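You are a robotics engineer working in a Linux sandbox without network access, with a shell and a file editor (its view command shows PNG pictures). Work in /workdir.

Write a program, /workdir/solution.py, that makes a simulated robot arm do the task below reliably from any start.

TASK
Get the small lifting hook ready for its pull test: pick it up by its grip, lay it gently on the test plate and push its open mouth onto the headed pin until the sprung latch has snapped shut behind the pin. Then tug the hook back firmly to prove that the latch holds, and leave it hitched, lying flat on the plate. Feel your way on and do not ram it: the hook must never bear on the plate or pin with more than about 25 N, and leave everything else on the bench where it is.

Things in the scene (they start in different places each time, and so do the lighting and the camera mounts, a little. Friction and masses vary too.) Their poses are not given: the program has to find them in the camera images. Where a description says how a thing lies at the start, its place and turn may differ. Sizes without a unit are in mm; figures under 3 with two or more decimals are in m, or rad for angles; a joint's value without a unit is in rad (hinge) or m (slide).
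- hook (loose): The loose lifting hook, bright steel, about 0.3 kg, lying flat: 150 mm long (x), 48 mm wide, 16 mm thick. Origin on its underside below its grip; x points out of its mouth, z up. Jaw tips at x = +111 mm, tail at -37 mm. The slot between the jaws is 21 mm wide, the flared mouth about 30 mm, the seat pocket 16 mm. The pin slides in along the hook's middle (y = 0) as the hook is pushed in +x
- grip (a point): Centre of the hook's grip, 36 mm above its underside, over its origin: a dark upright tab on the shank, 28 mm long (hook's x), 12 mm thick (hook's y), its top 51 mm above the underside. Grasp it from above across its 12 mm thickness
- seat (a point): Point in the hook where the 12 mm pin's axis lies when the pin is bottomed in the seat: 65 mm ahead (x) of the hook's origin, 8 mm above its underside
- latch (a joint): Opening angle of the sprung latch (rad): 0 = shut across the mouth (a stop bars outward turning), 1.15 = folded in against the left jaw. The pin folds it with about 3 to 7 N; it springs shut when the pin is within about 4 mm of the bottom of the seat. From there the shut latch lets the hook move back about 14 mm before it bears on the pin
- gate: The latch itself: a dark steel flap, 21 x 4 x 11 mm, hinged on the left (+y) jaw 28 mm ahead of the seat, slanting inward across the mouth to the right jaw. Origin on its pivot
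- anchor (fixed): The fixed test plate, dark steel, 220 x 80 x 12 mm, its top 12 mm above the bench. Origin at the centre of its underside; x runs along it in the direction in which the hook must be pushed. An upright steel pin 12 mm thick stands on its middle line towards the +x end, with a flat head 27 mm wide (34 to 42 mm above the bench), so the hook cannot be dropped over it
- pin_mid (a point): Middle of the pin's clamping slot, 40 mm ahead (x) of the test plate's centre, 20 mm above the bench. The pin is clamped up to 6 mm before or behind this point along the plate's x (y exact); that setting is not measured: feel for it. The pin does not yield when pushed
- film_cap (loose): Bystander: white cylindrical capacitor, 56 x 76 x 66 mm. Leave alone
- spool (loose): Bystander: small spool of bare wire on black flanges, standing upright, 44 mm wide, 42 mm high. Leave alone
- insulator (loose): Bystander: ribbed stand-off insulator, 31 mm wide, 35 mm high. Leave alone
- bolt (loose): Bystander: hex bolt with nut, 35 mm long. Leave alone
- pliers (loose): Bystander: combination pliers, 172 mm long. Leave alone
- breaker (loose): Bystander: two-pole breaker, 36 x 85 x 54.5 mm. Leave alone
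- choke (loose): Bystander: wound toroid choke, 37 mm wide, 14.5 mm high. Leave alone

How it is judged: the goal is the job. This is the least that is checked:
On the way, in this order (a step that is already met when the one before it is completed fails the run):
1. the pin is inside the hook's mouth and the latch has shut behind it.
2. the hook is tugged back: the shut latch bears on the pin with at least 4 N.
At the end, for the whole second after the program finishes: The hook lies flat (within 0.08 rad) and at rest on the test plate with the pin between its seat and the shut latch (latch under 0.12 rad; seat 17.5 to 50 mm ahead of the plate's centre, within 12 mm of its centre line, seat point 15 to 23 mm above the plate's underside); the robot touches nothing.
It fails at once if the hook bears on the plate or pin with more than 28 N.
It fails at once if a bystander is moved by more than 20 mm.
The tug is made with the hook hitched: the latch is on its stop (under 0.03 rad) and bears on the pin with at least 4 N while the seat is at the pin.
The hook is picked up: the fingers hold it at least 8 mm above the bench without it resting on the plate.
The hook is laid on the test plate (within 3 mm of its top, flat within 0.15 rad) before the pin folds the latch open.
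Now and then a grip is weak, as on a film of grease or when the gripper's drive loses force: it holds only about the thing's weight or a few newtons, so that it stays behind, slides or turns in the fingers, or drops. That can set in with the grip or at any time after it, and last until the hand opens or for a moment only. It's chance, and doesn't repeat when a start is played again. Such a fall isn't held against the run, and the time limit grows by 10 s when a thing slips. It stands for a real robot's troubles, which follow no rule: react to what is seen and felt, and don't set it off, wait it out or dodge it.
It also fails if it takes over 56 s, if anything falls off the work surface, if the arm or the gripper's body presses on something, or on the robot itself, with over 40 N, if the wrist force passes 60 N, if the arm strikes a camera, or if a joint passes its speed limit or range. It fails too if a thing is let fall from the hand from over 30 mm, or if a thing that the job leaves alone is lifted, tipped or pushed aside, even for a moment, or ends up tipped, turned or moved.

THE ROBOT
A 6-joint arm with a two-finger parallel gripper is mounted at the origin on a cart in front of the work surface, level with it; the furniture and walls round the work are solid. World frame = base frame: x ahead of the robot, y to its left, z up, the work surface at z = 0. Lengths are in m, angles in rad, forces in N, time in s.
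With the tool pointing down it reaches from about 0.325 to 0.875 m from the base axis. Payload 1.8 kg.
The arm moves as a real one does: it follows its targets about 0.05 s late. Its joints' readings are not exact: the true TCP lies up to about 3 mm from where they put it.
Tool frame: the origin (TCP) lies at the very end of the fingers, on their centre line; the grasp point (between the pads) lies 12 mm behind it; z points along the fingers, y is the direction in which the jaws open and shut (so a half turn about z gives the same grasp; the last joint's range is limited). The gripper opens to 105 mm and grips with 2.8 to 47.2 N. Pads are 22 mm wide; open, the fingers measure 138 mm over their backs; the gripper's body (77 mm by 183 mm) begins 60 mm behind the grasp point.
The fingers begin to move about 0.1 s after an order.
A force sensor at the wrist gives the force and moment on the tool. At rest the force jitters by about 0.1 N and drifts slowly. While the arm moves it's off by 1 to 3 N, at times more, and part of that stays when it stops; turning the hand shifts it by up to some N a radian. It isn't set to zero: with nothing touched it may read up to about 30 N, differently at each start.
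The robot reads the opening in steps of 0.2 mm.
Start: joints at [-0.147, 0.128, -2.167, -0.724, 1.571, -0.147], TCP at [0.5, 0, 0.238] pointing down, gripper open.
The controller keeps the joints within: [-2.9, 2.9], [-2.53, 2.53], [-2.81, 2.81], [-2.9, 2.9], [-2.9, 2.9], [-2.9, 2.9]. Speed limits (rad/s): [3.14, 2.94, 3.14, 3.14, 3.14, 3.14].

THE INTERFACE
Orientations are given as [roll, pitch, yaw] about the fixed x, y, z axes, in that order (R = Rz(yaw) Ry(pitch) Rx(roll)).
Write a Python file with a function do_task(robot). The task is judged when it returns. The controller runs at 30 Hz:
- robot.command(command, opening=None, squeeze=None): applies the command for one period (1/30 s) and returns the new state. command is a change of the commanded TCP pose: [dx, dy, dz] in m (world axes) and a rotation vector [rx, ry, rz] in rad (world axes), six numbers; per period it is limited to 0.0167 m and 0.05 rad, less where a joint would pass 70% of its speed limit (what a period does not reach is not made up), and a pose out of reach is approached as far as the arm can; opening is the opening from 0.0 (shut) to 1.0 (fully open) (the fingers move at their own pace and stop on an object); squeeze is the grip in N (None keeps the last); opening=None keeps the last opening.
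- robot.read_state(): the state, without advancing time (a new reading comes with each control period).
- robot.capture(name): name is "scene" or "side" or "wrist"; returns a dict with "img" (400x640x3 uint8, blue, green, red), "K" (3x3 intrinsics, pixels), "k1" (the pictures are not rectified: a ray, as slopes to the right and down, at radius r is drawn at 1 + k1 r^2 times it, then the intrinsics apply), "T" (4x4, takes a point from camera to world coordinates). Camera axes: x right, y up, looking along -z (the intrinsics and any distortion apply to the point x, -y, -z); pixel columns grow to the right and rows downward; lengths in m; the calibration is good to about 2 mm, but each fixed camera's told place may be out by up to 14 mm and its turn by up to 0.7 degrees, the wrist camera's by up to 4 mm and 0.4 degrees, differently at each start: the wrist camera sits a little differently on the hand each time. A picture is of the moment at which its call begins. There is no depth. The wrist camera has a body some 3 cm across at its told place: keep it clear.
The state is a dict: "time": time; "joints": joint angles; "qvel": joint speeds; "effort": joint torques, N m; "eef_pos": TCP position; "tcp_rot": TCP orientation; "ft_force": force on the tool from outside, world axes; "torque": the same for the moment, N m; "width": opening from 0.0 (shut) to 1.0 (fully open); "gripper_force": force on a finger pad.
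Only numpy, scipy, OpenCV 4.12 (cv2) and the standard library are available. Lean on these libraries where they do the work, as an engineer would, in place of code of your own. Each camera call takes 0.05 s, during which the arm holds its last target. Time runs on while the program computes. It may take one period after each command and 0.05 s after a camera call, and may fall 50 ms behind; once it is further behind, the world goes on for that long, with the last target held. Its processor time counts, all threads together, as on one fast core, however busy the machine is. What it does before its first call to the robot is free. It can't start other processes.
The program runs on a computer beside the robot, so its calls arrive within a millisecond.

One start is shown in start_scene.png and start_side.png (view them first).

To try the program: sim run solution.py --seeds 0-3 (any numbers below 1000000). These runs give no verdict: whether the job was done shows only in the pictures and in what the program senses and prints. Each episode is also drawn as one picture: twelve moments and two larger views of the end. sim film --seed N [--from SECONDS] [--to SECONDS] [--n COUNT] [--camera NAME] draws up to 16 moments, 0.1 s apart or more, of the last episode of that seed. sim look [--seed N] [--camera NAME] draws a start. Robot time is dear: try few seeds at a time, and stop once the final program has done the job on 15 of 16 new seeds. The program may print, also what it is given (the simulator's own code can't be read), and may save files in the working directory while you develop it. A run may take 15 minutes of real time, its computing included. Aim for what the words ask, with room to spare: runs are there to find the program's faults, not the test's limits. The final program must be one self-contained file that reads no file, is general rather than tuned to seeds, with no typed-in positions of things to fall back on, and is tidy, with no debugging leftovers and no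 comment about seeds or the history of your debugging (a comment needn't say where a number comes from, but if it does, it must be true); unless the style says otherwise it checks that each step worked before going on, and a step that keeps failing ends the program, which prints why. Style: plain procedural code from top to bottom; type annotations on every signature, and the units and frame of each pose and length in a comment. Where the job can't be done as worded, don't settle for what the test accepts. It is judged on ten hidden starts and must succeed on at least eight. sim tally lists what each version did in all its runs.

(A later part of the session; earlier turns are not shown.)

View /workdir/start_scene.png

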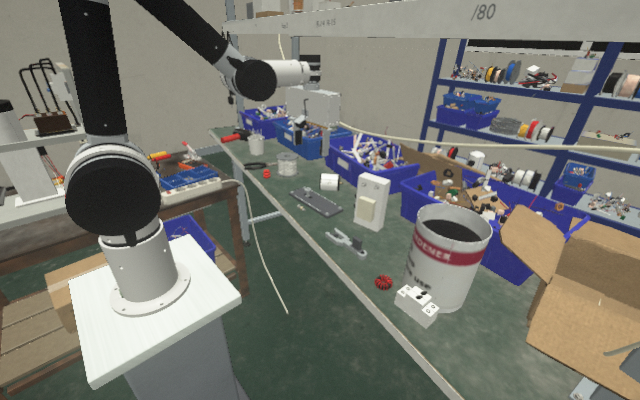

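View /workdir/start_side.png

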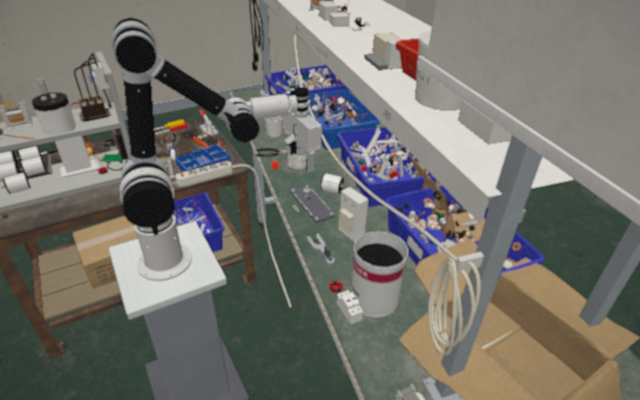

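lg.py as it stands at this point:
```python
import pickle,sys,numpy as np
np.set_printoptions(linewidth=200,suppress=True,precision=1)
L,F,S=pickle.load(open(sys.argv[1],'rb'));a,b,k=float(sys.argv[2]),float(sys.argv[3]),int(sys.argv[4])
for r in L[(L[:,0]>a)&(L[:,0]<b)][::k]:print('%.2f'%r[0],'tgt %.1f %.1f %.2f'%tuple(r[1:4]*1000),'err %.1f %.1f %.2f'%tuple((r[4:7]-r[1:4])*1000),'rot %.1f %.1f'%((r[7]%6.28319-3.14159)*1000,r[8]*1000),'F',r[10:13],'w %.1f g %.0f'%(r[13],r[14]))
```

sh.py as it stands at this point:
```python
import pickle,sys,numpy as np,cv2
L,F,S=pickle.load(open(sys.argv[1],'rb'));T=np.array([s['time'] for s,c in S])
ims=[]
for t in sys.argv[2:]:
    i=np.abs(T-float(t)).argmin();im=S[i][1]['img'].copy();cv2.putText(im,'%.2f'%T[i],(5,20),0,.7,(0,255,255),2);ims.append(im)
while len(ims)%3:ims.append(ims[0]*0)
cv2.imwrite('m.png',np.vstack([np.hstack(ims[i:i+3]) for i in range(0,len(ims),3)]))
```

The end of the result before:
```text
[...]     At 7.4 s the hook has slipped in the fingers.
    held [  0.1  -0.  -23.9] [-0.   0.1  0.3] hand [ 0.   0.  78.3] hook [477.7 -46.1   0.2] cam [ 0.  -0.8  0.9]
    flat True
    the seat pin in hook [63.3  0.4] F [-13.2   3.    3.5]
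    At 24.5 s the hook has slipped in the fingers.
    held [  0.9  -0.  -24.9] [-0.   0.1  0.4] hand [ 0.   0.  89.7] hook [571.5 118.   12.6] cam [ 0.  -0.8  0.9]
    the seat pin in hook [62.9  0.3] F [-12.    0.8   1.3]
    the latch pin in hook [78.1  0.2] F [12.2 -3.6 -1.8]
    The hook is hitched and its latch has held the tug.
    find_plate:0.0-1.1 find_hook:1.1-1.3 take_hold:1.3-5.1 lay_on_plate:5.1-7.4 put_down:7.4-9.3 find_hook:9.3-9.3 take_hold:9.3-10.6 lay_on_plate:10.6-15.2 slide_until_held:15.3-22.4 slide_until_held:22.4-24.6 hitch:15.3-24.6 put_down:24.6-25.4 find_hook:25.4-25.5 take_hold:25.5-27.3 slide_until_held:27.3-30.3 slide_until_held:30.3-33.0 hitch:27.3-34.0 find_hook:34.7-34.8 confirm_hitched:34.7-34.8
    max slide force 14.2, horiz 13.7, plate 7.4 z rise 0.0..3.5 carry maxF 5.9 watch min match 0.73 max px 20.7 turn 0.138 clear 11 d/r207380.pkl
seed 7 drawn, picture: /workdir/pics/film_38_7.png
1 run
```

```bash
cd /workdir; rm d/r207380.pkl; sed -i "s/_pk.dump((L,F,_R.shots)/_pk.dump((L,F,[(a,{**c,'img':cv2.imencode('.jpg',c['img'])[1]}) for a,c in _R.shots])/" wrap.txt; sed -i "s/im=S\[i\]\[1\]\['img'\].copy()/im=S[i][1]['img'];im=im.copy() if im.ndim==3 else cv2.imdecode(im,1)/" sh.py
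python3 lg.py d/r204466.pkl 11 21 4; python3 sh.py d/r204466.pkl 19.8 20.1 20.4 20.7 21.5 29.2; sim film --seed 7 --from 6.4 --to 12 --n 12 --camera wrist
```

View /workdir/m.png

```text
11.02 tgt 552.6 -54.9 38.84 err 1.2 -0.3 1.77 rot -0.8 -5.3 F [-0.1 -0.2  0.1] w 11.7 g 44
11.15 tgt 552.6 -54.9 38.04 err 1.0 -0.3 1.30 rot 0.0 -5.5 F [ 0.2 -0.2 -0.2] w 11.7 g 44
11.28 tgt 552.6 -54.9 37.24 err 0.9 -0.2 1.20 rot 0.3 -5.6 F [-0.1 -0.2  0.1] w 11.7 g 44
11.42 tgt 552.6 -54.9 36.44 err 0.8 -0.2 1.11 rot 0.5 -5.6 F [ 0.2 -0.1 -0.1] w 11.7 g 44
11.55 tgt 552.6 -54.9 35.64 err 0.7 -0.2 1.03 rot 0.7 -5.7 F [ 0.2 -0.2  0.2] w 11.7 g 44
11.78 tgt 552.6 -53.8 35.60 err 1.1 -0.9 1.00 rot -1.0 -5.1 F [ 0.1 -1.5  4.5] w 11.7 g 44
11.92 tgt 552.6 -51.5 36.05 err 1.4 -0.6 0.55 rot -0.9 -5.2 F [ 0.3 -1.3  4.4] w 11.7 g 44
12.10 tgt 552.6 -49.2 36.28 err 1.6 -0.5 0.32 rot -0.9 -5.2 F [-0.2 -1.2  4.1] w 11.7 g 44
12.23 tgt 552.6 -47.0 36.41 err 1.8 -0.5 0.18 rot -0.9 -5.2 F [-0.  -1.1  4.2] w 11.7 g 44
12.42 tgt 552.6 -44.7 36.47 err 2.0 -0.5 0.27 rot -1.0 -5.3 F [-0.3 -0.4 -0.2] w 11.7 g 44
12.55 tgt 552.6 -42.4 36.50 err 2.4 -0.5 1.22 rot -2.5 -5.0 F [ 0.5 -0.4  0.5] w 11.7 g 44
12.73 tgt 552.6 -40.2 36.52 err 1.3 -0.3 1.23 rot -1.0 -5.3 F [-0.1 -0.5 -0.2] w 11.7 g 44
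12.87 tgt 552.6 -37.9 36.53 err 1.0 -0.3 1.12 rot -0.2 -5.4 F [-0.4 -0.1 -0.2] w 11.7 g 44
13.05 tgt 552.5 -35.6 36.53 err 0.8 -0.3 1.02 rot 0.4 -5.5 F [ 0.6 -0.4 -0.3] w 11.7 g 44
13.18 tgt 552.5 -33.4 36.54 err 0.6 -0.3 0.91 rot 0.9 -5.6 F [ 0.2 -0.3 -0.2] w 11.7 g 44
13.37 tgt 552.5 -31.1 36.54 err 0.5 -0.2 0.83 rot 1.3 -5.7 F [ 0.2 -0.7  0. ] w 11.7 g 44
13.50 tgt 552.5 -28.8 36.54 err 0.4 -0.2 0.75 rot 1.7 -5.8 F [-0.1 -0.2 -0.2] w 11.7 g 44
13.68 tgt 552.5 -26.6 36.54 err 0.4 -0.2 0.70 rot 2.0 -5.8 F [ 0.1 -0.8 -0.1] w 11.7 g 44
13.82 tgt 552.5 -24.3 36.54 err 0.3 -0.2 0.60 rot 2.4 -5.9 F [ 0.2 -0.1  0.2] w 11.7 g 44
14.00 tgt 552.5 -22.0 36.54 err 0.2 -0.2 0.56 rot 2.7 -5.9 F [-0.1 -0.3 -0.5] w 11.7 g 44
14.13 tgt 552.5 -19.8 36.54 err 0.1 -0.2 0.48 rot 3.0 -6.0 F [-0.1 -0.3  0.1] w 11.7 g 44
14.32 tgt 552.5 -17.5 36.54 err 0.1 -0.2 0.43 rot 3.3 -6.0 F [ 0.1 -0.2 -0.1] w 11.7 g 44
14.45 tgt 552.5 -15.2 36.54 err -0.0 -0.3 0.38 rot 3.6 -5.7 F [-0.8 -2.2 -0.1] w 11.7 g 44
14.63 tgt 552.4 -13.0 36.54 err -0.2 -0.7 0.28 rot 4.0 -5.6 F [-1.2 -4.1 -0. ] w 11.7 g 44
14.77 tgt 552.4 -10.7 36.54 err -0.3 -0.6 0.18 rot 4.4 -5.6 F [-2.4 -4.4  0.8] w 11.7 g 44
14.95 tgt 552.4 -8.4 36.54 err -0.1 -0.3 0.42 rot 3.1 -5.3 F [-3.3 -4.4 -0.3] w 11.7 g 44
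15.08 tgt 552.4 -6.2 36.54 err -0.1 -0.2 0.39 rot 3.1 -5.4 F [-3.5 -3.6  0.2] w 11.7 g 44
15.27 tgt 552.4 -3.9 36.54 err -0.1 -0.1 0.37 rot 3.2 -5.5 F [-3.4 -2.9 -0.2] w 11.7 g 44
15.40 tgt 552.4 -1.6 36.54 err 0.9 -0.4 1.26 rot -0.9 -5.0 F [-0.5 -3.   1.3] w 12.6 g 45
15.58 tgt 553.3 -0.7 37.79 err 0.4 0.5 0.89 rot -2.7 -6.4 F [-0.7 -1.   0.5] w 12.7 g 45
15.72 tgt 553.3 -0.7 37.79 err 0.8 0.7 1.74 rot -4.3 -7.0 F [-0.8 -0.1  0.2] w 12.7 g 45
15.90 tgt 553.3 -0.7 37.79 err 0.8 0.7 1.76 rot -4.3 -7.0 F [-0.9 -0.5  0. ] w 12.7 g 45
16.03 tgt 553.3 -0.7 37.79 err 1.0 0.6 1.90 rot -4.8 -7.0 F [ 0.6 -0.2  3.5] w 14.9 g 0
16.17 tgt 553.3 -0.7 37.79 err 0.9 0.7 1.84 rot -4.6 -7.0 F [-0.  -0.1  2.9] w 31.6 g 0
16.30 tgt 553.3 -0.7 37.79 err 0.4 0.7 1.37 rot -2.4 -7.3 F [ 0.  -0.2  2.6] w 33.9 g 0
16.56 tgt 553.4 -0.8 37.69 err -0.0 0.9 1.23 rot -1.2 -7.5 F [ 0.4 -0.1  3. ] w 34.1 g 0
16.69 tgt 554.2 -1.5 37.20 err 0.1 1.4 2.07 rot -2.2 -7.3 F [ 0.5 -0.5  2.5] w 34.1 g 0
16.82 tgt 554.6 -1.7 37.00 err 1.3 0.8 3.07 rot -4.3 -3.6 F [ 0.  -0.1  2.9] w 34.1 g 0
16.96 tgt 554.6 -1.7 37.00 err 1.3 0.5 3.10 rot -4.2 -2.7 F [-0.  -0.3  3. ] w 34.1 g 0
17.09 tgt 554.6 -1.7 37.00 err 1.5 0.4 3.17 rot -4.4 -2.1 F [ 0.1 -0.1  2.7] w 34.1 g 0
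17.23 tgt 554.6 -1.7 37.00 err 1.2 0.4 2.49 rot -3.2 -2.0 F [-0.2 -0.3  2.8] w 34.1 g 0
17.36 tgt 554.6 -1.7 37.00 err 0.7 0.4 1.32 rot -1.1 -2.2 F [-0.2 -0.1  2.9] w 34.1 g 0
17.49 tgt 554.6 -1.7 37.00 err 0.6 0.4 0.99 rot -0.5 -2.2 F [ 0.4 -0.1  2.9] w 34.1 g 0
17.62 tgt 554.6 -1.7 37.00 err 0.6 0.4 0.94 rot -0.4 -2.2 F [0.1 0.1 2.9] w 22.3 g 0
17.76 tgt 554.6 -1.7 37.00 err 0.5 0.3 0.93 rot -0.2 -1.7 F [-0.7 -0.7  3.9] w 11.9 g 4
17.89 tgt 554.6 -1.7 37.00 err 0.5 0.3 0.93 rot -0.2 -1.7 F [-0.6 -0.9  3.6] w 11.9 g 20
18.02 tgt 554.6 -1.7 37.00 err 0.5 0.3 0.93 rot -0.2 -1.7 F [-0.4 -0.9  3.6] w 11.7 g 36
18.26 tgt 554.2 -1.7 37.20 err 0.9 0.3 0.74 rot -0.2 -1.7 F [-1.9 -1.1  4.9] w 11.7 g 44
18.39 tgt 553.3 0.5 37.96 err 1.8 -1.9 -0.04 rot -0.1 -1.7 F [-5.  -0.7  7.9] w 11.7 g 44
18.57 tgt 552.7 2.8 38.68 err 2.3 -4.2 -0.77 rot -0.0 -1.7 F [-5.7 -0.1  8.3] w 11.7 g 44
18.71 tgt 552.3 5.0 39.16 err 2.7 -6.2 -1.24 rot -0.0 -1.4 F [-4.8 -3.7  7.9] w 11.7 g 44
18.89 tgt 552.2 7.3 39.27 err 2.8 -6.6 -1.35 rot -0.0 -1.4 F [-4.9 -3.4  6.7] w 11.7 g 44
19.02 tgt 552.2 9.6 39.12 err 2.8 -6.8 -1.20 rot -0.0 -1.5 F [-4.2 -2.7  6.5] w 11.7 g 44
19.21 tgt 552.2 11.8 38.97 err 2.3 -5.2 -1.06 rot 0.6 -1.6 F [-2.8 -2.6  6.7] w 11.7 g 44
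19.34 tgt 552.2 13.8 38.89 err 0.7 -2.9 -0.95 rot 2.5 -2.1 F [-2.4 -0.   2. ] w 11.7 g 44
19.52 tgt 552.2 14.7 38.61 err 0.5 -0.6 -0.08 rot 1.7 -3.5 F [ 0.  -0.2  0.7] w 11.7 g 44
19.66 tgt 552.2 15.5 38.46 err 0.7 -0.4 0.49 rot 1.0 -3.5 F [ 0.3 -0.1  0.7] w 11.7 g 44
19.84 tgt 552.2 16.3 38.38 err 0.1 -0.2 0.38 rot 1.9 -3.6 F [ 0.4 -0.5  2.1] w 11.7 g 44
19.98 tgt 552.2 17.1 38.34 err 0.0 -0.4 0.47 rot 1.9 -3.3 F [-0.1 -3.1  2.6] w 11.7 g 44
20.16 tgt 552.1 17.9 38.32 err 0.0 -1.1 0.51 rot 1.9 -2.9 F [-0.5 -6.3  3.4] w 11.7 g 44
20.29 tgt 552.1 18.7 38.31 err 0.0 -1.6 0.55 rot 1.8 -2.7 F [-1.1 -8.1  4. ] w 11.7 g 44
20.48 tgt 552.1 19.3 38.31 err 0.0 -1.5 0.54 rot 1.9 -2.7 F [-0.7 -7.8  3.7] w 11.7 g 44
20.61 tgt 552.1 19.9 38.30 err 0.0 -1.5 0.56 rot 1.8 -2.7 F [-1.  -8.   3.8] w 11.7 g 44
20.79 tgt 552.1 18.8 38.85 err 0.0 0.4 0.19 rot 1.6 -3.6 F [-0.4 -1.8  0.3] w 11.9 g 4
20.93 tgt 552.1 18.8 38.85 err 0.6 0.7 1.39 rot -0.8 -4.9 F [-0.2 -0.4  0.4] w 11.9 g 4
picture: /workdir/pics/part_0_7.png
```

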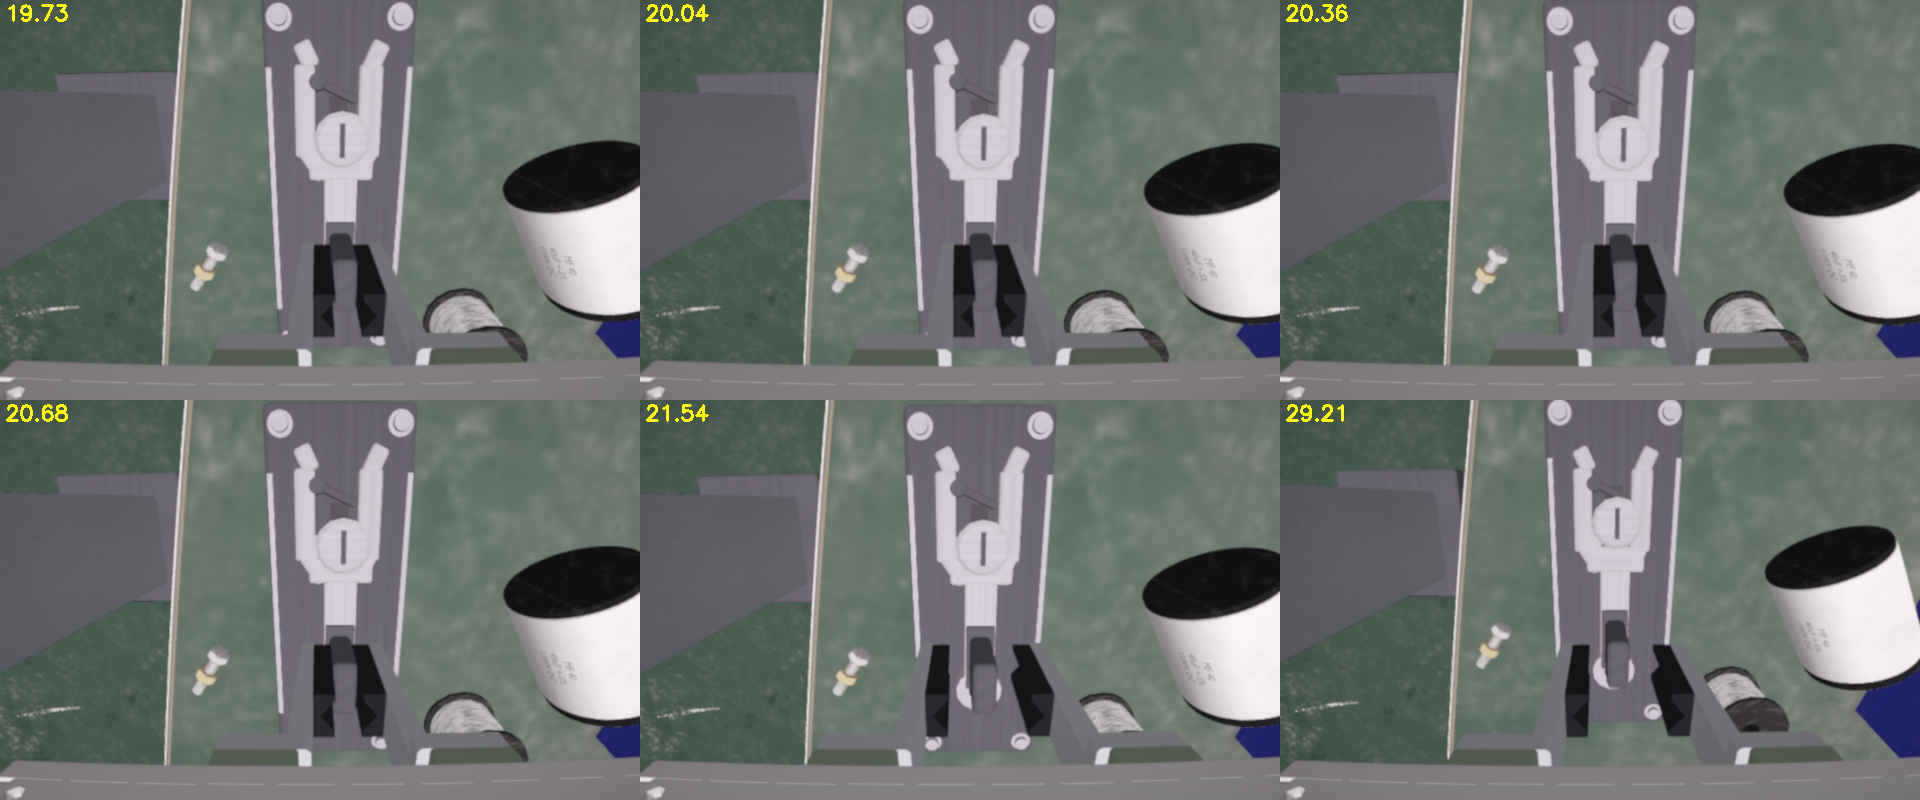

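View /workdir/pics/part_0_7.png

```bash
cd /workdir; sed -n '/^# --.*moving the arm/,$p' solution.py; awk 'length>110' solution.py
```

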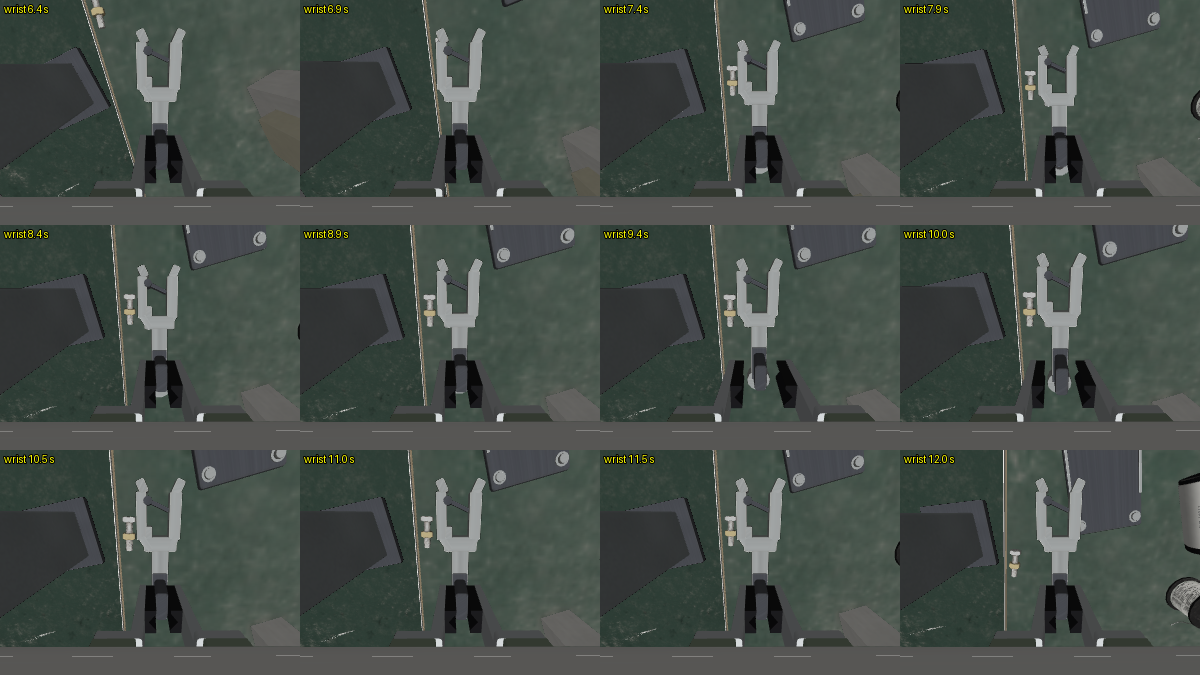

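```text
# ------------------------------------------------------------------ moving the arm

def hand_pose(state: dict[str, Any]) -> Array:
    """The hand's measured world pose."""
    return make_pose(state["eef_pos"], state["tcp_rot"]) @ np.diag([1.0, -1.0, -1.0, 1.0])


def hand_for(arm: Arm, hook: Array) -> Array:
    """World pose of the hand that puts the gripped hook at a world pose."""
    return hook @ np.linalg.inv(arm.held)


def take_shot(arm: Arm) -> Shot:
    """A picture from the wrist camera."""
    hand = hand_pose(arm.robot.read_state())
    shot = arm.robot.capture("wrist")
    camera = make_pose(hand[:3, :3] @ arm.camera_shift) @ shot["T"]  # world pose
    return {**shot, "T": camera, "red": shot["img"][..., 2].astype(np.float32), "hand": hand}


def step_to(arm: Arm, pose: Array, width: float | None = None, squeeze: float | None = None) -> None:
    """Command one period's motion towards a world hand pose, and a width (m) and squeeze (N)."""
    change = difference(arm.target, pose)
    change /= max(1.0, np.linalg.norm(change[:3]) / 0.015, np.linalg.norm(change[3:]) / 0.045)
    opening = None if width is None else width / STROKE
    arm.state = arm.robot.command(change.tolist(), opening=opening, squeeze=squeeze)
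    arm.target = advanced(arm.target, change)


def contact_force(arm: Arm) -> Array:
    """Force (N, world axes) of the bench, plate and pin on the hook."""
    return arm.state["ft_force"] - arm.free_force


def eased_towards(arm: Arm, goal: Array, force: Array) -> Array:
    """The next target (world pose) on the way to a goal that gives way to a force (N, world axes)."""
    give = np.clip(GIVE * (force - np.clip(force, -EASY_FORCE, EASY_FORCE)), -0.005, 0.005)
    change = 0.15 * difference(arm.target, make_pose(give) @ goal)
    return advanced(arm.target, change / max(1.0, np.linalg.norm(change[:3]) / 0.001))


def rest(arm: Arm, periods: int) -> Array:
    """Hold still for some periods and return the mean wrist force (N, world axes)."""
    forces = []
    for _ in range(periods):
        step_to(arm, arm.target)
        forces.append(arm.state["ft_force"])
    return np.mean(forces, axis=0)


def settle(arm: Arm) -> None:
    """Give the hand a moment to catch up with its target."""
    for _ in range(15):
        rest(arm, 1)
        if np.linalg.norm(difference(hand_pose(arm.state), arm.target)[:3]) < 0.0015:
            break
    rest(arm, 2)


def grip_in_fingers(arm: Arm) -> bool:
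    """Whether the fingers are closed on something as thick as the hook's grip."""
    return abs(arm.state["width"] * STROKE - GRIP_THICKNESS) < 0.002


def check_grip(arm: Arm) -> None:
    """Make sure that the fingers still press firmly on the grip."""
    if not grip_in_fingers(arm):
        raise Setback("the fingers are not closed on the hook's grip")
    if arm.state["gripper_force"] < 0.7 * FIRM_SQUEEZE:
        raise Setback("the fingers have lost their force")


def watch_hook(arm: Arm) -> Array:
    """The gripped hook's world pose as the camera sees it; a setback if it has slipped."""
    shot = take_shot(arm)
    expected = shot["hand"] @ arm.held
    hook, match = fit_edges(shot, HOOK_EDGES, expected, LOOSE, (7, 3))
    was, now = (project(shot, transform(pose, HOOK_EDGES[0])) for pose in (expected, hook))
    nod = abs(relative(expected, hook)[2, 0])  # rad
    if match < 0.5 or np.linalg.norm(now - was, axis=1).max() > 6 or nod > 0.06:
        raise Setback("the hook has slipped in the fingers")
    return hook


def move(arm: Arm, goal: Array, speed: float) -> None:
    """Take the hand straight to a world pose at a top speed (m/s), minding the hook and bumps."""
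    start, change = arm.target, difference(arm.target, goal)
    turn_rate = 1.1 if arm.held is None else 0.55  # rad/s at most
    duration = max(0.3, 1.5 * np.linalg.norm(change[:3]) / speed, 1.5 * np.linalg.norm(change[3:]) / turn_rate)
    arm.state = arm.robot.read_state()
    began, force = arm.state["time"], arm.state["ft_force"]
    periods = 0
    while np.abs(difference(arm.target, goal)).max() > 1e-6:
        phase = min((arm.robot.read_state()["time"] + PERIOD - began) / duration, 1.0)
        step_to(arm, advanced(start, phase ** 2 * (3 - 2 * phase) * change))
        periods += 1
        if np.linalg.norm(arm.state["ft_force"] - force) > BUMP_FORCE:
            raise Setback("the hand or the hook has bumped into something")
        if arm.held is not None:
            check_grip(arm)
            if periods % 4 == 0:
                watch_hook(arm)


def travel(arm: Arm, goal: Array, speed: float) -> None:
    """Take the hand round the fixtures to a world pose at a top speed (m/s)."""
    for pose in plan_route(arm.target, goal):
        move(arm, pose, speed)
    settle(arm)


def rise_to(arm: Arm, z: float) -> None:
    """Lift the TCP straight up to world height z (m), if it is lower."""
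    if arm.target[2, 3] < z - 0.002:
        move(arm, raised(arm.target, z - arm.target[2, 3]), 0.15)


def open_width(hand: Array) -> float:
    """Width (m) at which a hand at a world pose straddles the grip: more if it leans sideways."""
    return OPEN_WIDTH + 0.035 * abs(hand[2, 1])


def set_fingers(arm: Arm, width: float) -> None:
    """Drive the fingers softly to a width (m) and wait until they stop."""
    step_to(arm, arm.target, width, SOFT_SQUEEZE)
    rest(arm, 5)
    for _ in range(20):
        before = arm.state["width"]
        rest(arm, 2)
        if abs(arm.state["width"] - before) * STROKE < 0.0005:
            break


# ------------------------------------------------------------------ the steps of the job

def find_plate(arm: Arm) -> tuple[Array, float]:
    """Look over the bench for the plate's world pose and the pin's x (m, plate frame)."""
    for lookout in LOOKOUTS:
        travel(arm, make_pose(lookout), 0.2)
        found = see_plate(take_shot(arm))
        if found is not None:
            return found
    raise Setback("the test plate is not in sight")


def find_hook(arm: Arm, guesses: list[Array]) -> Array:
    """The hook's world pose: near the guessed world poses, in view from here, or from above."""
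    for lookout in [None] + LOOKOUTS:
        if lookout is not None:
            rise_to(arm, 0.09)
            travel(arm, make_pose(lookout), 0.3)
        shot = take_shot(arm)
        hook = see_hook(shot, guesses + search(shot, HOOK_TEMPLATES, HOOK_TOP))
        if hook is not None:
            return hook
    raise Setback("the hook is not in sight")


def support_height(hook: Array, pin: Array) -> float:
    """World height (m) of the plate or bench under the hook's middle; both are world poses."""
    x, y, _ = transform(relative(pin, hook), np.array([0.04, 0, 0]))  # m, pin frame
    return PLATE_TOP if abs(x + SLOT_X) < 0.11 and abs(y) < 0.04 else 0.0


def resting(hook: Array, pin: Array) -> Array:
    """The hook as seen, set to the exact height of its support if it is flat; all world poses."""
    return hook if tilt_of(hook) > 0.03 else levelled(hook, support_height(hook, pin))


def reach_grip(arm: Arm, hook: Array, pin: Array) -> None:
    """Put the open fingers on either side of the hook's grip; `hook` and `pin` are world poses."""
    grasp = plan_grasp(resting(hook, pin), pin)
    step_to(arm, arm.target, max(open_width(grasp), open_width(arm.target)))
    change = difference(arm.target, grasp)
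    if np.linalg.norm(change[:3]) > 0.015 or np.linalg.norm(change[3:]) > 0.35:
        rise_to(arm, grasp[2, 3] + HOVER)
        travel(arm, raised(grasp, HOVER), 0.3)
        hook = see_hook(take_shot(arm), [hook])
        if hook is None:
            raise Setback("the hook is not where it was seen before")
        arm.camera_shift[2] += np.clip(resting(hook, pin)[2, 3] - hook[2, 3], -0.006, 0.006)
        grasp = plan_grasp(resting(hook, pin), pin)
    move(arm, grasp, 0.08)
    settle(arm)


def tighten(arm: Arm, roll: float) -> None:
    """Close the fingers and raise the squeeze without wedging the hook against its support.

    A hand that leans sideways by `roll` (rad) rolls the hook onto its edge, so it rises to suit.
    """
    arm.free_force = rest(arm, 3) - (0, 0, HOOK_WEIGHT)
    set_fingers(arm, 0.0)
    goal, squeeze = raised(arm.target, 0.018 * abs(roll)), SOFT_SQUEEZE
    for _ in range(45):
        force = contact_force(arm)
        if np.linalg.norm(force) < 2 * EASY_FORCE:
            if arm.state["gripper_force"] > 0.95 * FIRM_SQUEEZE:
                break
            squeeze = min(squeeze + 4.0, FIRM_SQUEEZE)
        step_to(arm, eased_towards(arm, goal, force), squeeze=squeeze)
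    check_grip(arm)


def take_hold(arm: Arm, hook: Array, pin: Array) -> None:
    """Grip the hook and measure how it sits in the hand; `hook` and `pin` are world poses."""
    reach_grip(arm, hook, pin)
    roll, pitch, _ = Rotation.from_matrix(relative(hook, arm.target)[:3, :3]).as_euler("xyz")
    tighten(arm, roll)
    shot = take_shot(arm)
    hook = see_hook(shot, [shot["hand"] @ np.linalg.inv(hand_on_grip(0.0, pitch + nod))
                           for nod in (0.0, 0.06, -0.06, 0.12, -0.12)])
    if hook is None:
        raise Setback("the hook is not seen in the fingers")
    if abs(relative(shot["hand"], hook)[2, 1]) > 0.03:  # it cannot be flat: the pads set its roll
        hook, _ = fit_edges(shot, HOOK_EDGES, hook, LOOSE)
    arm.held = relative(shot["hand"], hook)
    # The pads centre the hook, so any sideways offset in the picture is the camera's own.
    offset = transform(arm.held, np.array([0, 0, HOOK_TOP]))[1]  # m, hand frame
    arm.camera_shift[1] -= offset
    arm.held[1, 3] -= offset


def let_go(arm: Arm) -> None:
    """Open the fingers and make sure that they are open."""
    arm.held = None
    set_fingers(arm, open_width(arm.target))
    if arm.state["width"] * STROKE < OPEN_WIDTH - 0.005:
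        raise Setback("the fingers do not open")


def pin_pose(plate: Array, pin_x: float) -> Array:
    """World pose of the pin frame, from the plate's world pose and the pin's x (m) on it."""
    return plate @ make_pose((pin_x, 0, 0))


def faces_pin(hook: Array, pin: Array) -> bool:
    """Whether a hook lies flat on the plate with its mouth towards or round the pin (world poses)."""
    x, y = relative(hook, pin)[:2, 3]  # m, hook frame: the pin's axis
    return bool(tilt_of(hook) < 0.06 and abs(yaw_of(relative(pin, hook))) < 0.2
                and SEAT_X - 0.005 < x < STAND_OFF + 0.01 and abs(y) < 0.012)


def look_at_plate(arm: Arm, plate: Array) -> Array:
    """The plate's world pose, refined from close by."""
    plate, match = fit_edges(take_shot(arm), PLATE_EDGES, plate, LYING, (12, 6, 3, 2))
    if match < GOOD_MATCH:
        raise Setback("the test plate is not where it was seen before")
    return levelled(plate, 0.0)


def lower_until_felt(arm: Arm, depth: float, speed: float, force: float) -> bool:
    """Lower the hook by up to a depth (m) at a speed (m/s); True if a force (N) stopped it."""
    free = rest(arm, 4)[2]  # N, world z
    for _ in range(int(depth / speed / PERIOD)):
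        if not grip_in_fingers(arm):
            break
        step_to(arm, raised(arm.target, -speed * PERIOD))
        if arm.state["ft_force"][2] - free > force:
            return True
    return False


def lay_on_plate(arm: Arm, plate: Array, pin_x: float) -> bool:
    """Carry the gripped hook to the plate (world pose) and lay it before the pin (x in m on it).

    Returns whether the hook is known to lie flat: it was level when gripped, was not rolled
    by the fingers, and met the plate one plate's thickness higher than it left the bench.
    """
    gripped = hand_pose(arm.state)
    underside = transform(gripped @ arm.held, HOOK_EDGES[0] * (1, 1, 0))  # m, world frame
    move(arm, raised(arm.target, CARRY_HEIGHT - underside[:, 2].min()), 0.05)
    watch_hook(arm)
    pin = pin_pose(plate, pin_x)
    travel(arm, hand_for(arm, lined_up(pin, STAND_OFF, CARRY_HEIGHT)), 0.17)
    pin = pin_pose(look_at_plate(arm, plate), pin_x)
    move(arm, hand_for(arm, lined_up(pin, STAND_OFF, PLATE_TOP + 0.007)), 0.03)
    settle(arm)
    arm.free_force = rest(arm, 3)
    watch_hook(arm)
    if not lower_until_felt(arm, 0.016, 0.006, TOUCH_FORCE):
        raise Setback("the hook has not met the plate")
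    watch_hook(arm)
    climb = arm.state["eef_pos"][2] - gripped[2, 3]
    was_level = tilt_of(gripped @ arm.held) < 0.02 and abs(gripped[2, 1]) < 0.02
    return bool(was_level and abs(climb - PLATE_TOP) < 0.002)


def pin_in_hook(arm: Arm, pin: Array) -> float:
    """The x (m, hook frame) of the axis of the pin (world pose), from the hand's measured pose."""
    return float(relative(hand_pose(arm.state) @ arm.held, pin)[0, 3])


def slide_step(arm: Arm, pin: Array, speed: float) -> float:
    """Slide the hook for one period along the plate, and return the force against it (N).

    `pin` is the pin's world pose and `speed` (m/s) is along its x axis. The hook is drawn into
    line with the pin and advances only when nearly so. It slows down as the force against it
    grows, and gives way to forces from the side and from below.
    """
    force = contact_force(arm)
    if np.linalg.norm(force) > OVERLOAD:
        raise Setback("the hook bears too hard on the plate or pin")
    along = pin[:3, 0]  # world axes
    against = -np.sign(speed) * (force @ along)
    short = relative(arm.target @ arm.held, pin)[0, 3]  # m, hook frame: the pin's axis
    goal = hand_for(arm, lined_up(pin, short, PLATE_TOP + SKIM))
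    in_line = np.linalg.norm(difference(arm.target, goal)[:3]) < 0.0025
    pace = np.clip((PROOF_FORCE + 2 - against) / 7, -0.5, 1.0 if in_line else 0.0)
    target = eased_towards(arm, goal, force - (force @ along) * along)
    step_to(arm, make_pose(pace * speed * PERIOD * along) @ target)
    check_grip(arm)
    return float(against)


def slide_until_held(arm: Arm, pin: Array, stop_x: float, what: str) -> None:
    """Slide the hook until `what` bears on the pin (world pose) with the proof force.

    That must happen with the pin's axis at `stop_x` (m, hook frame).
    """
    sense = 1 if stop_x == SEAT_X else -1
    pressed = 0  # periods in a row at the proof force
    for period in range(300):
        to_go = sense * (pin_in_hook(arm, pin) - stop_x)  # m
        if to_go < -0.009:
            raise Setback(f"{what} has not stopped the hook")
        against = slide_step(arm, pin, sense * np.interp(to_go, (0.003, 0.008), (0.006, 0.017)))
        pressed = pressed + 1 if against > PROOF_FORCE - 1 else 0
        if period % 8 == 7:
            watch_hook(arm)
        if pressed >= 8:
            if abs(relative(watch_hook(arm), pin)[0, 3] - stop_x) > 0.005:
                raise Setback(f"the hook has jammed before {what} met the pin")
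            return
    raise Setback(f"{what} has not come to bear on the pin")


def hitch(arm: Arm, pin: Array) -> None:
    """Push the hook home on the pin (world pose), tug it, and ease it until it is slack."""
    pin = levelled(pin, (arm.target @ arm.held)[2, 3] - PLATE_TOP)  # height as felt, not as seen
    slide_until_held(arm, pin, SEAT_X, "the seat")
    slide_until_held(arm, pin, LATCH_X, "the latch")
    slack_x = pin_in_hook(arm, pin) - 0.005  # m, hook frame
    for _ in range(60):
        if pin_in_hook(arm, pin) < slack_x:
            break
        slide_step(arm, pin, 0.012)


def confirm_hitched(arm: Arm, hook: Array, plate: Array, pin_x: float) -> None:
    """Make sure that the hook, last at a world pose, lies flat with the pin behind its latch."""
    hook = find_hook(arm, [hook])
    pin = pin_pose(look_at_plate(arm, plate), pin_x)
    if not faces_pin(hook, pin) or relative(hook, pin)[0, 3] > LATCH_X + 0.004:
        raise Setback("the hook does not lie hitched on the plate")


def slipped_poses(hook: Array) -> list[Array]:
    """World poses that a hook may take from a world pose: fallen, or turned about its grip."""
    grip = make_pose((0, 0, GRIP_HEIGHT))  # hook frame
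    turned = [hook @ grip @ make_pose(rpy=(0, nod, 0)) @ np.linalg.inv(grip) for nod in (0, 0.12, 0.25)]
    return [levelled(hook, 0.0), levelled(hook, PLATE_TOP)] + turned


def put_down(arm: Arm, guesses: list[Array], pin: Array) -> None:
    """After a setback: stop, lower the hook loosely if it is still aloft, and let go.

    `guesses` are world poses at which the hook may be, and `pin` is the pin's world pose.
    """
    step_to(arm, hand_pose(arm.robot.read_state()), squeeze=SOFT_SQUEEZE)
    rest(arm, 6)
    hook = see_hook(take_shot(arm), guesses) if grip_in_fingers(arm) else None
    if hook is not None:
        drop = hook[2, 3] - support_height(hook, pin)  # m
        if lower_until_felt(arm, drop - 0.005, 0.018, HOOK_WEIGHT + TOUCH_FORCE):
            step_to(arm, raised(arm.target, 0.002))
    let_go(arm)


def do_task(robot: Any) -> None:
    """Find the hook and the plate, hitch the hook, and start over from where it lies on a setback."""
    state = robot.read_state()
    arm = Arm(robot, state, hand_pose(state), np.zeros(3))
    try:
        plate, pin_x = find_plate(arm)  # world pose; m, plate frame
        guesses = []  # world poses at which the hook may be
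        for _ in range(ATTEMPTS):
            hook = find_hook(arm, guesses)
            pin = pin_pose(plate, pin_x)
            try:
                take_hold(arm, hook, pin)
                if not faces_pin(hook, pin) and not lay_on_plate(arm, plate, pin_x):
                    hook = hand_pose(arm.state) @ arm.held
                    let_go(arm)  # so that it settles flat
                    take_hold(arm, find_hook(arm, [hook]), pin)
                plate = look_at_plate(arm, plate)
                hitch(arm, pin_pose(plate, pin_x))
                hook = hand_pose(arm.state) @ arm.held
                let_go(arm)
                rise_to(arm, arm.target[2, 3] + 0.015)
                confirm_hitched(arm, hook, plate, pin_x)
                print("The hook is hitched and its latch has held the tug.")
                return
            except Setback as setback:
                print(f"At {arm.state['time']:.1f} s {setback}.")
                if arm.held is not None:
                    hook = hand_pose(arm.state) @ arm.held
                guesses = slipped_poses(hook)
                put_down(arm, guesses, pin)
        print(f"Giving up after {ATTEMPTS} attempts.")
    except Setback as setback:
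        print(f"Giving up: {setback}.")
    duration = max(0.3, 1.5 * np.linalg.norm(change[:3]) / speed, 1.5 * np.linalg.norm(change[3:]) / turn_rate)
```

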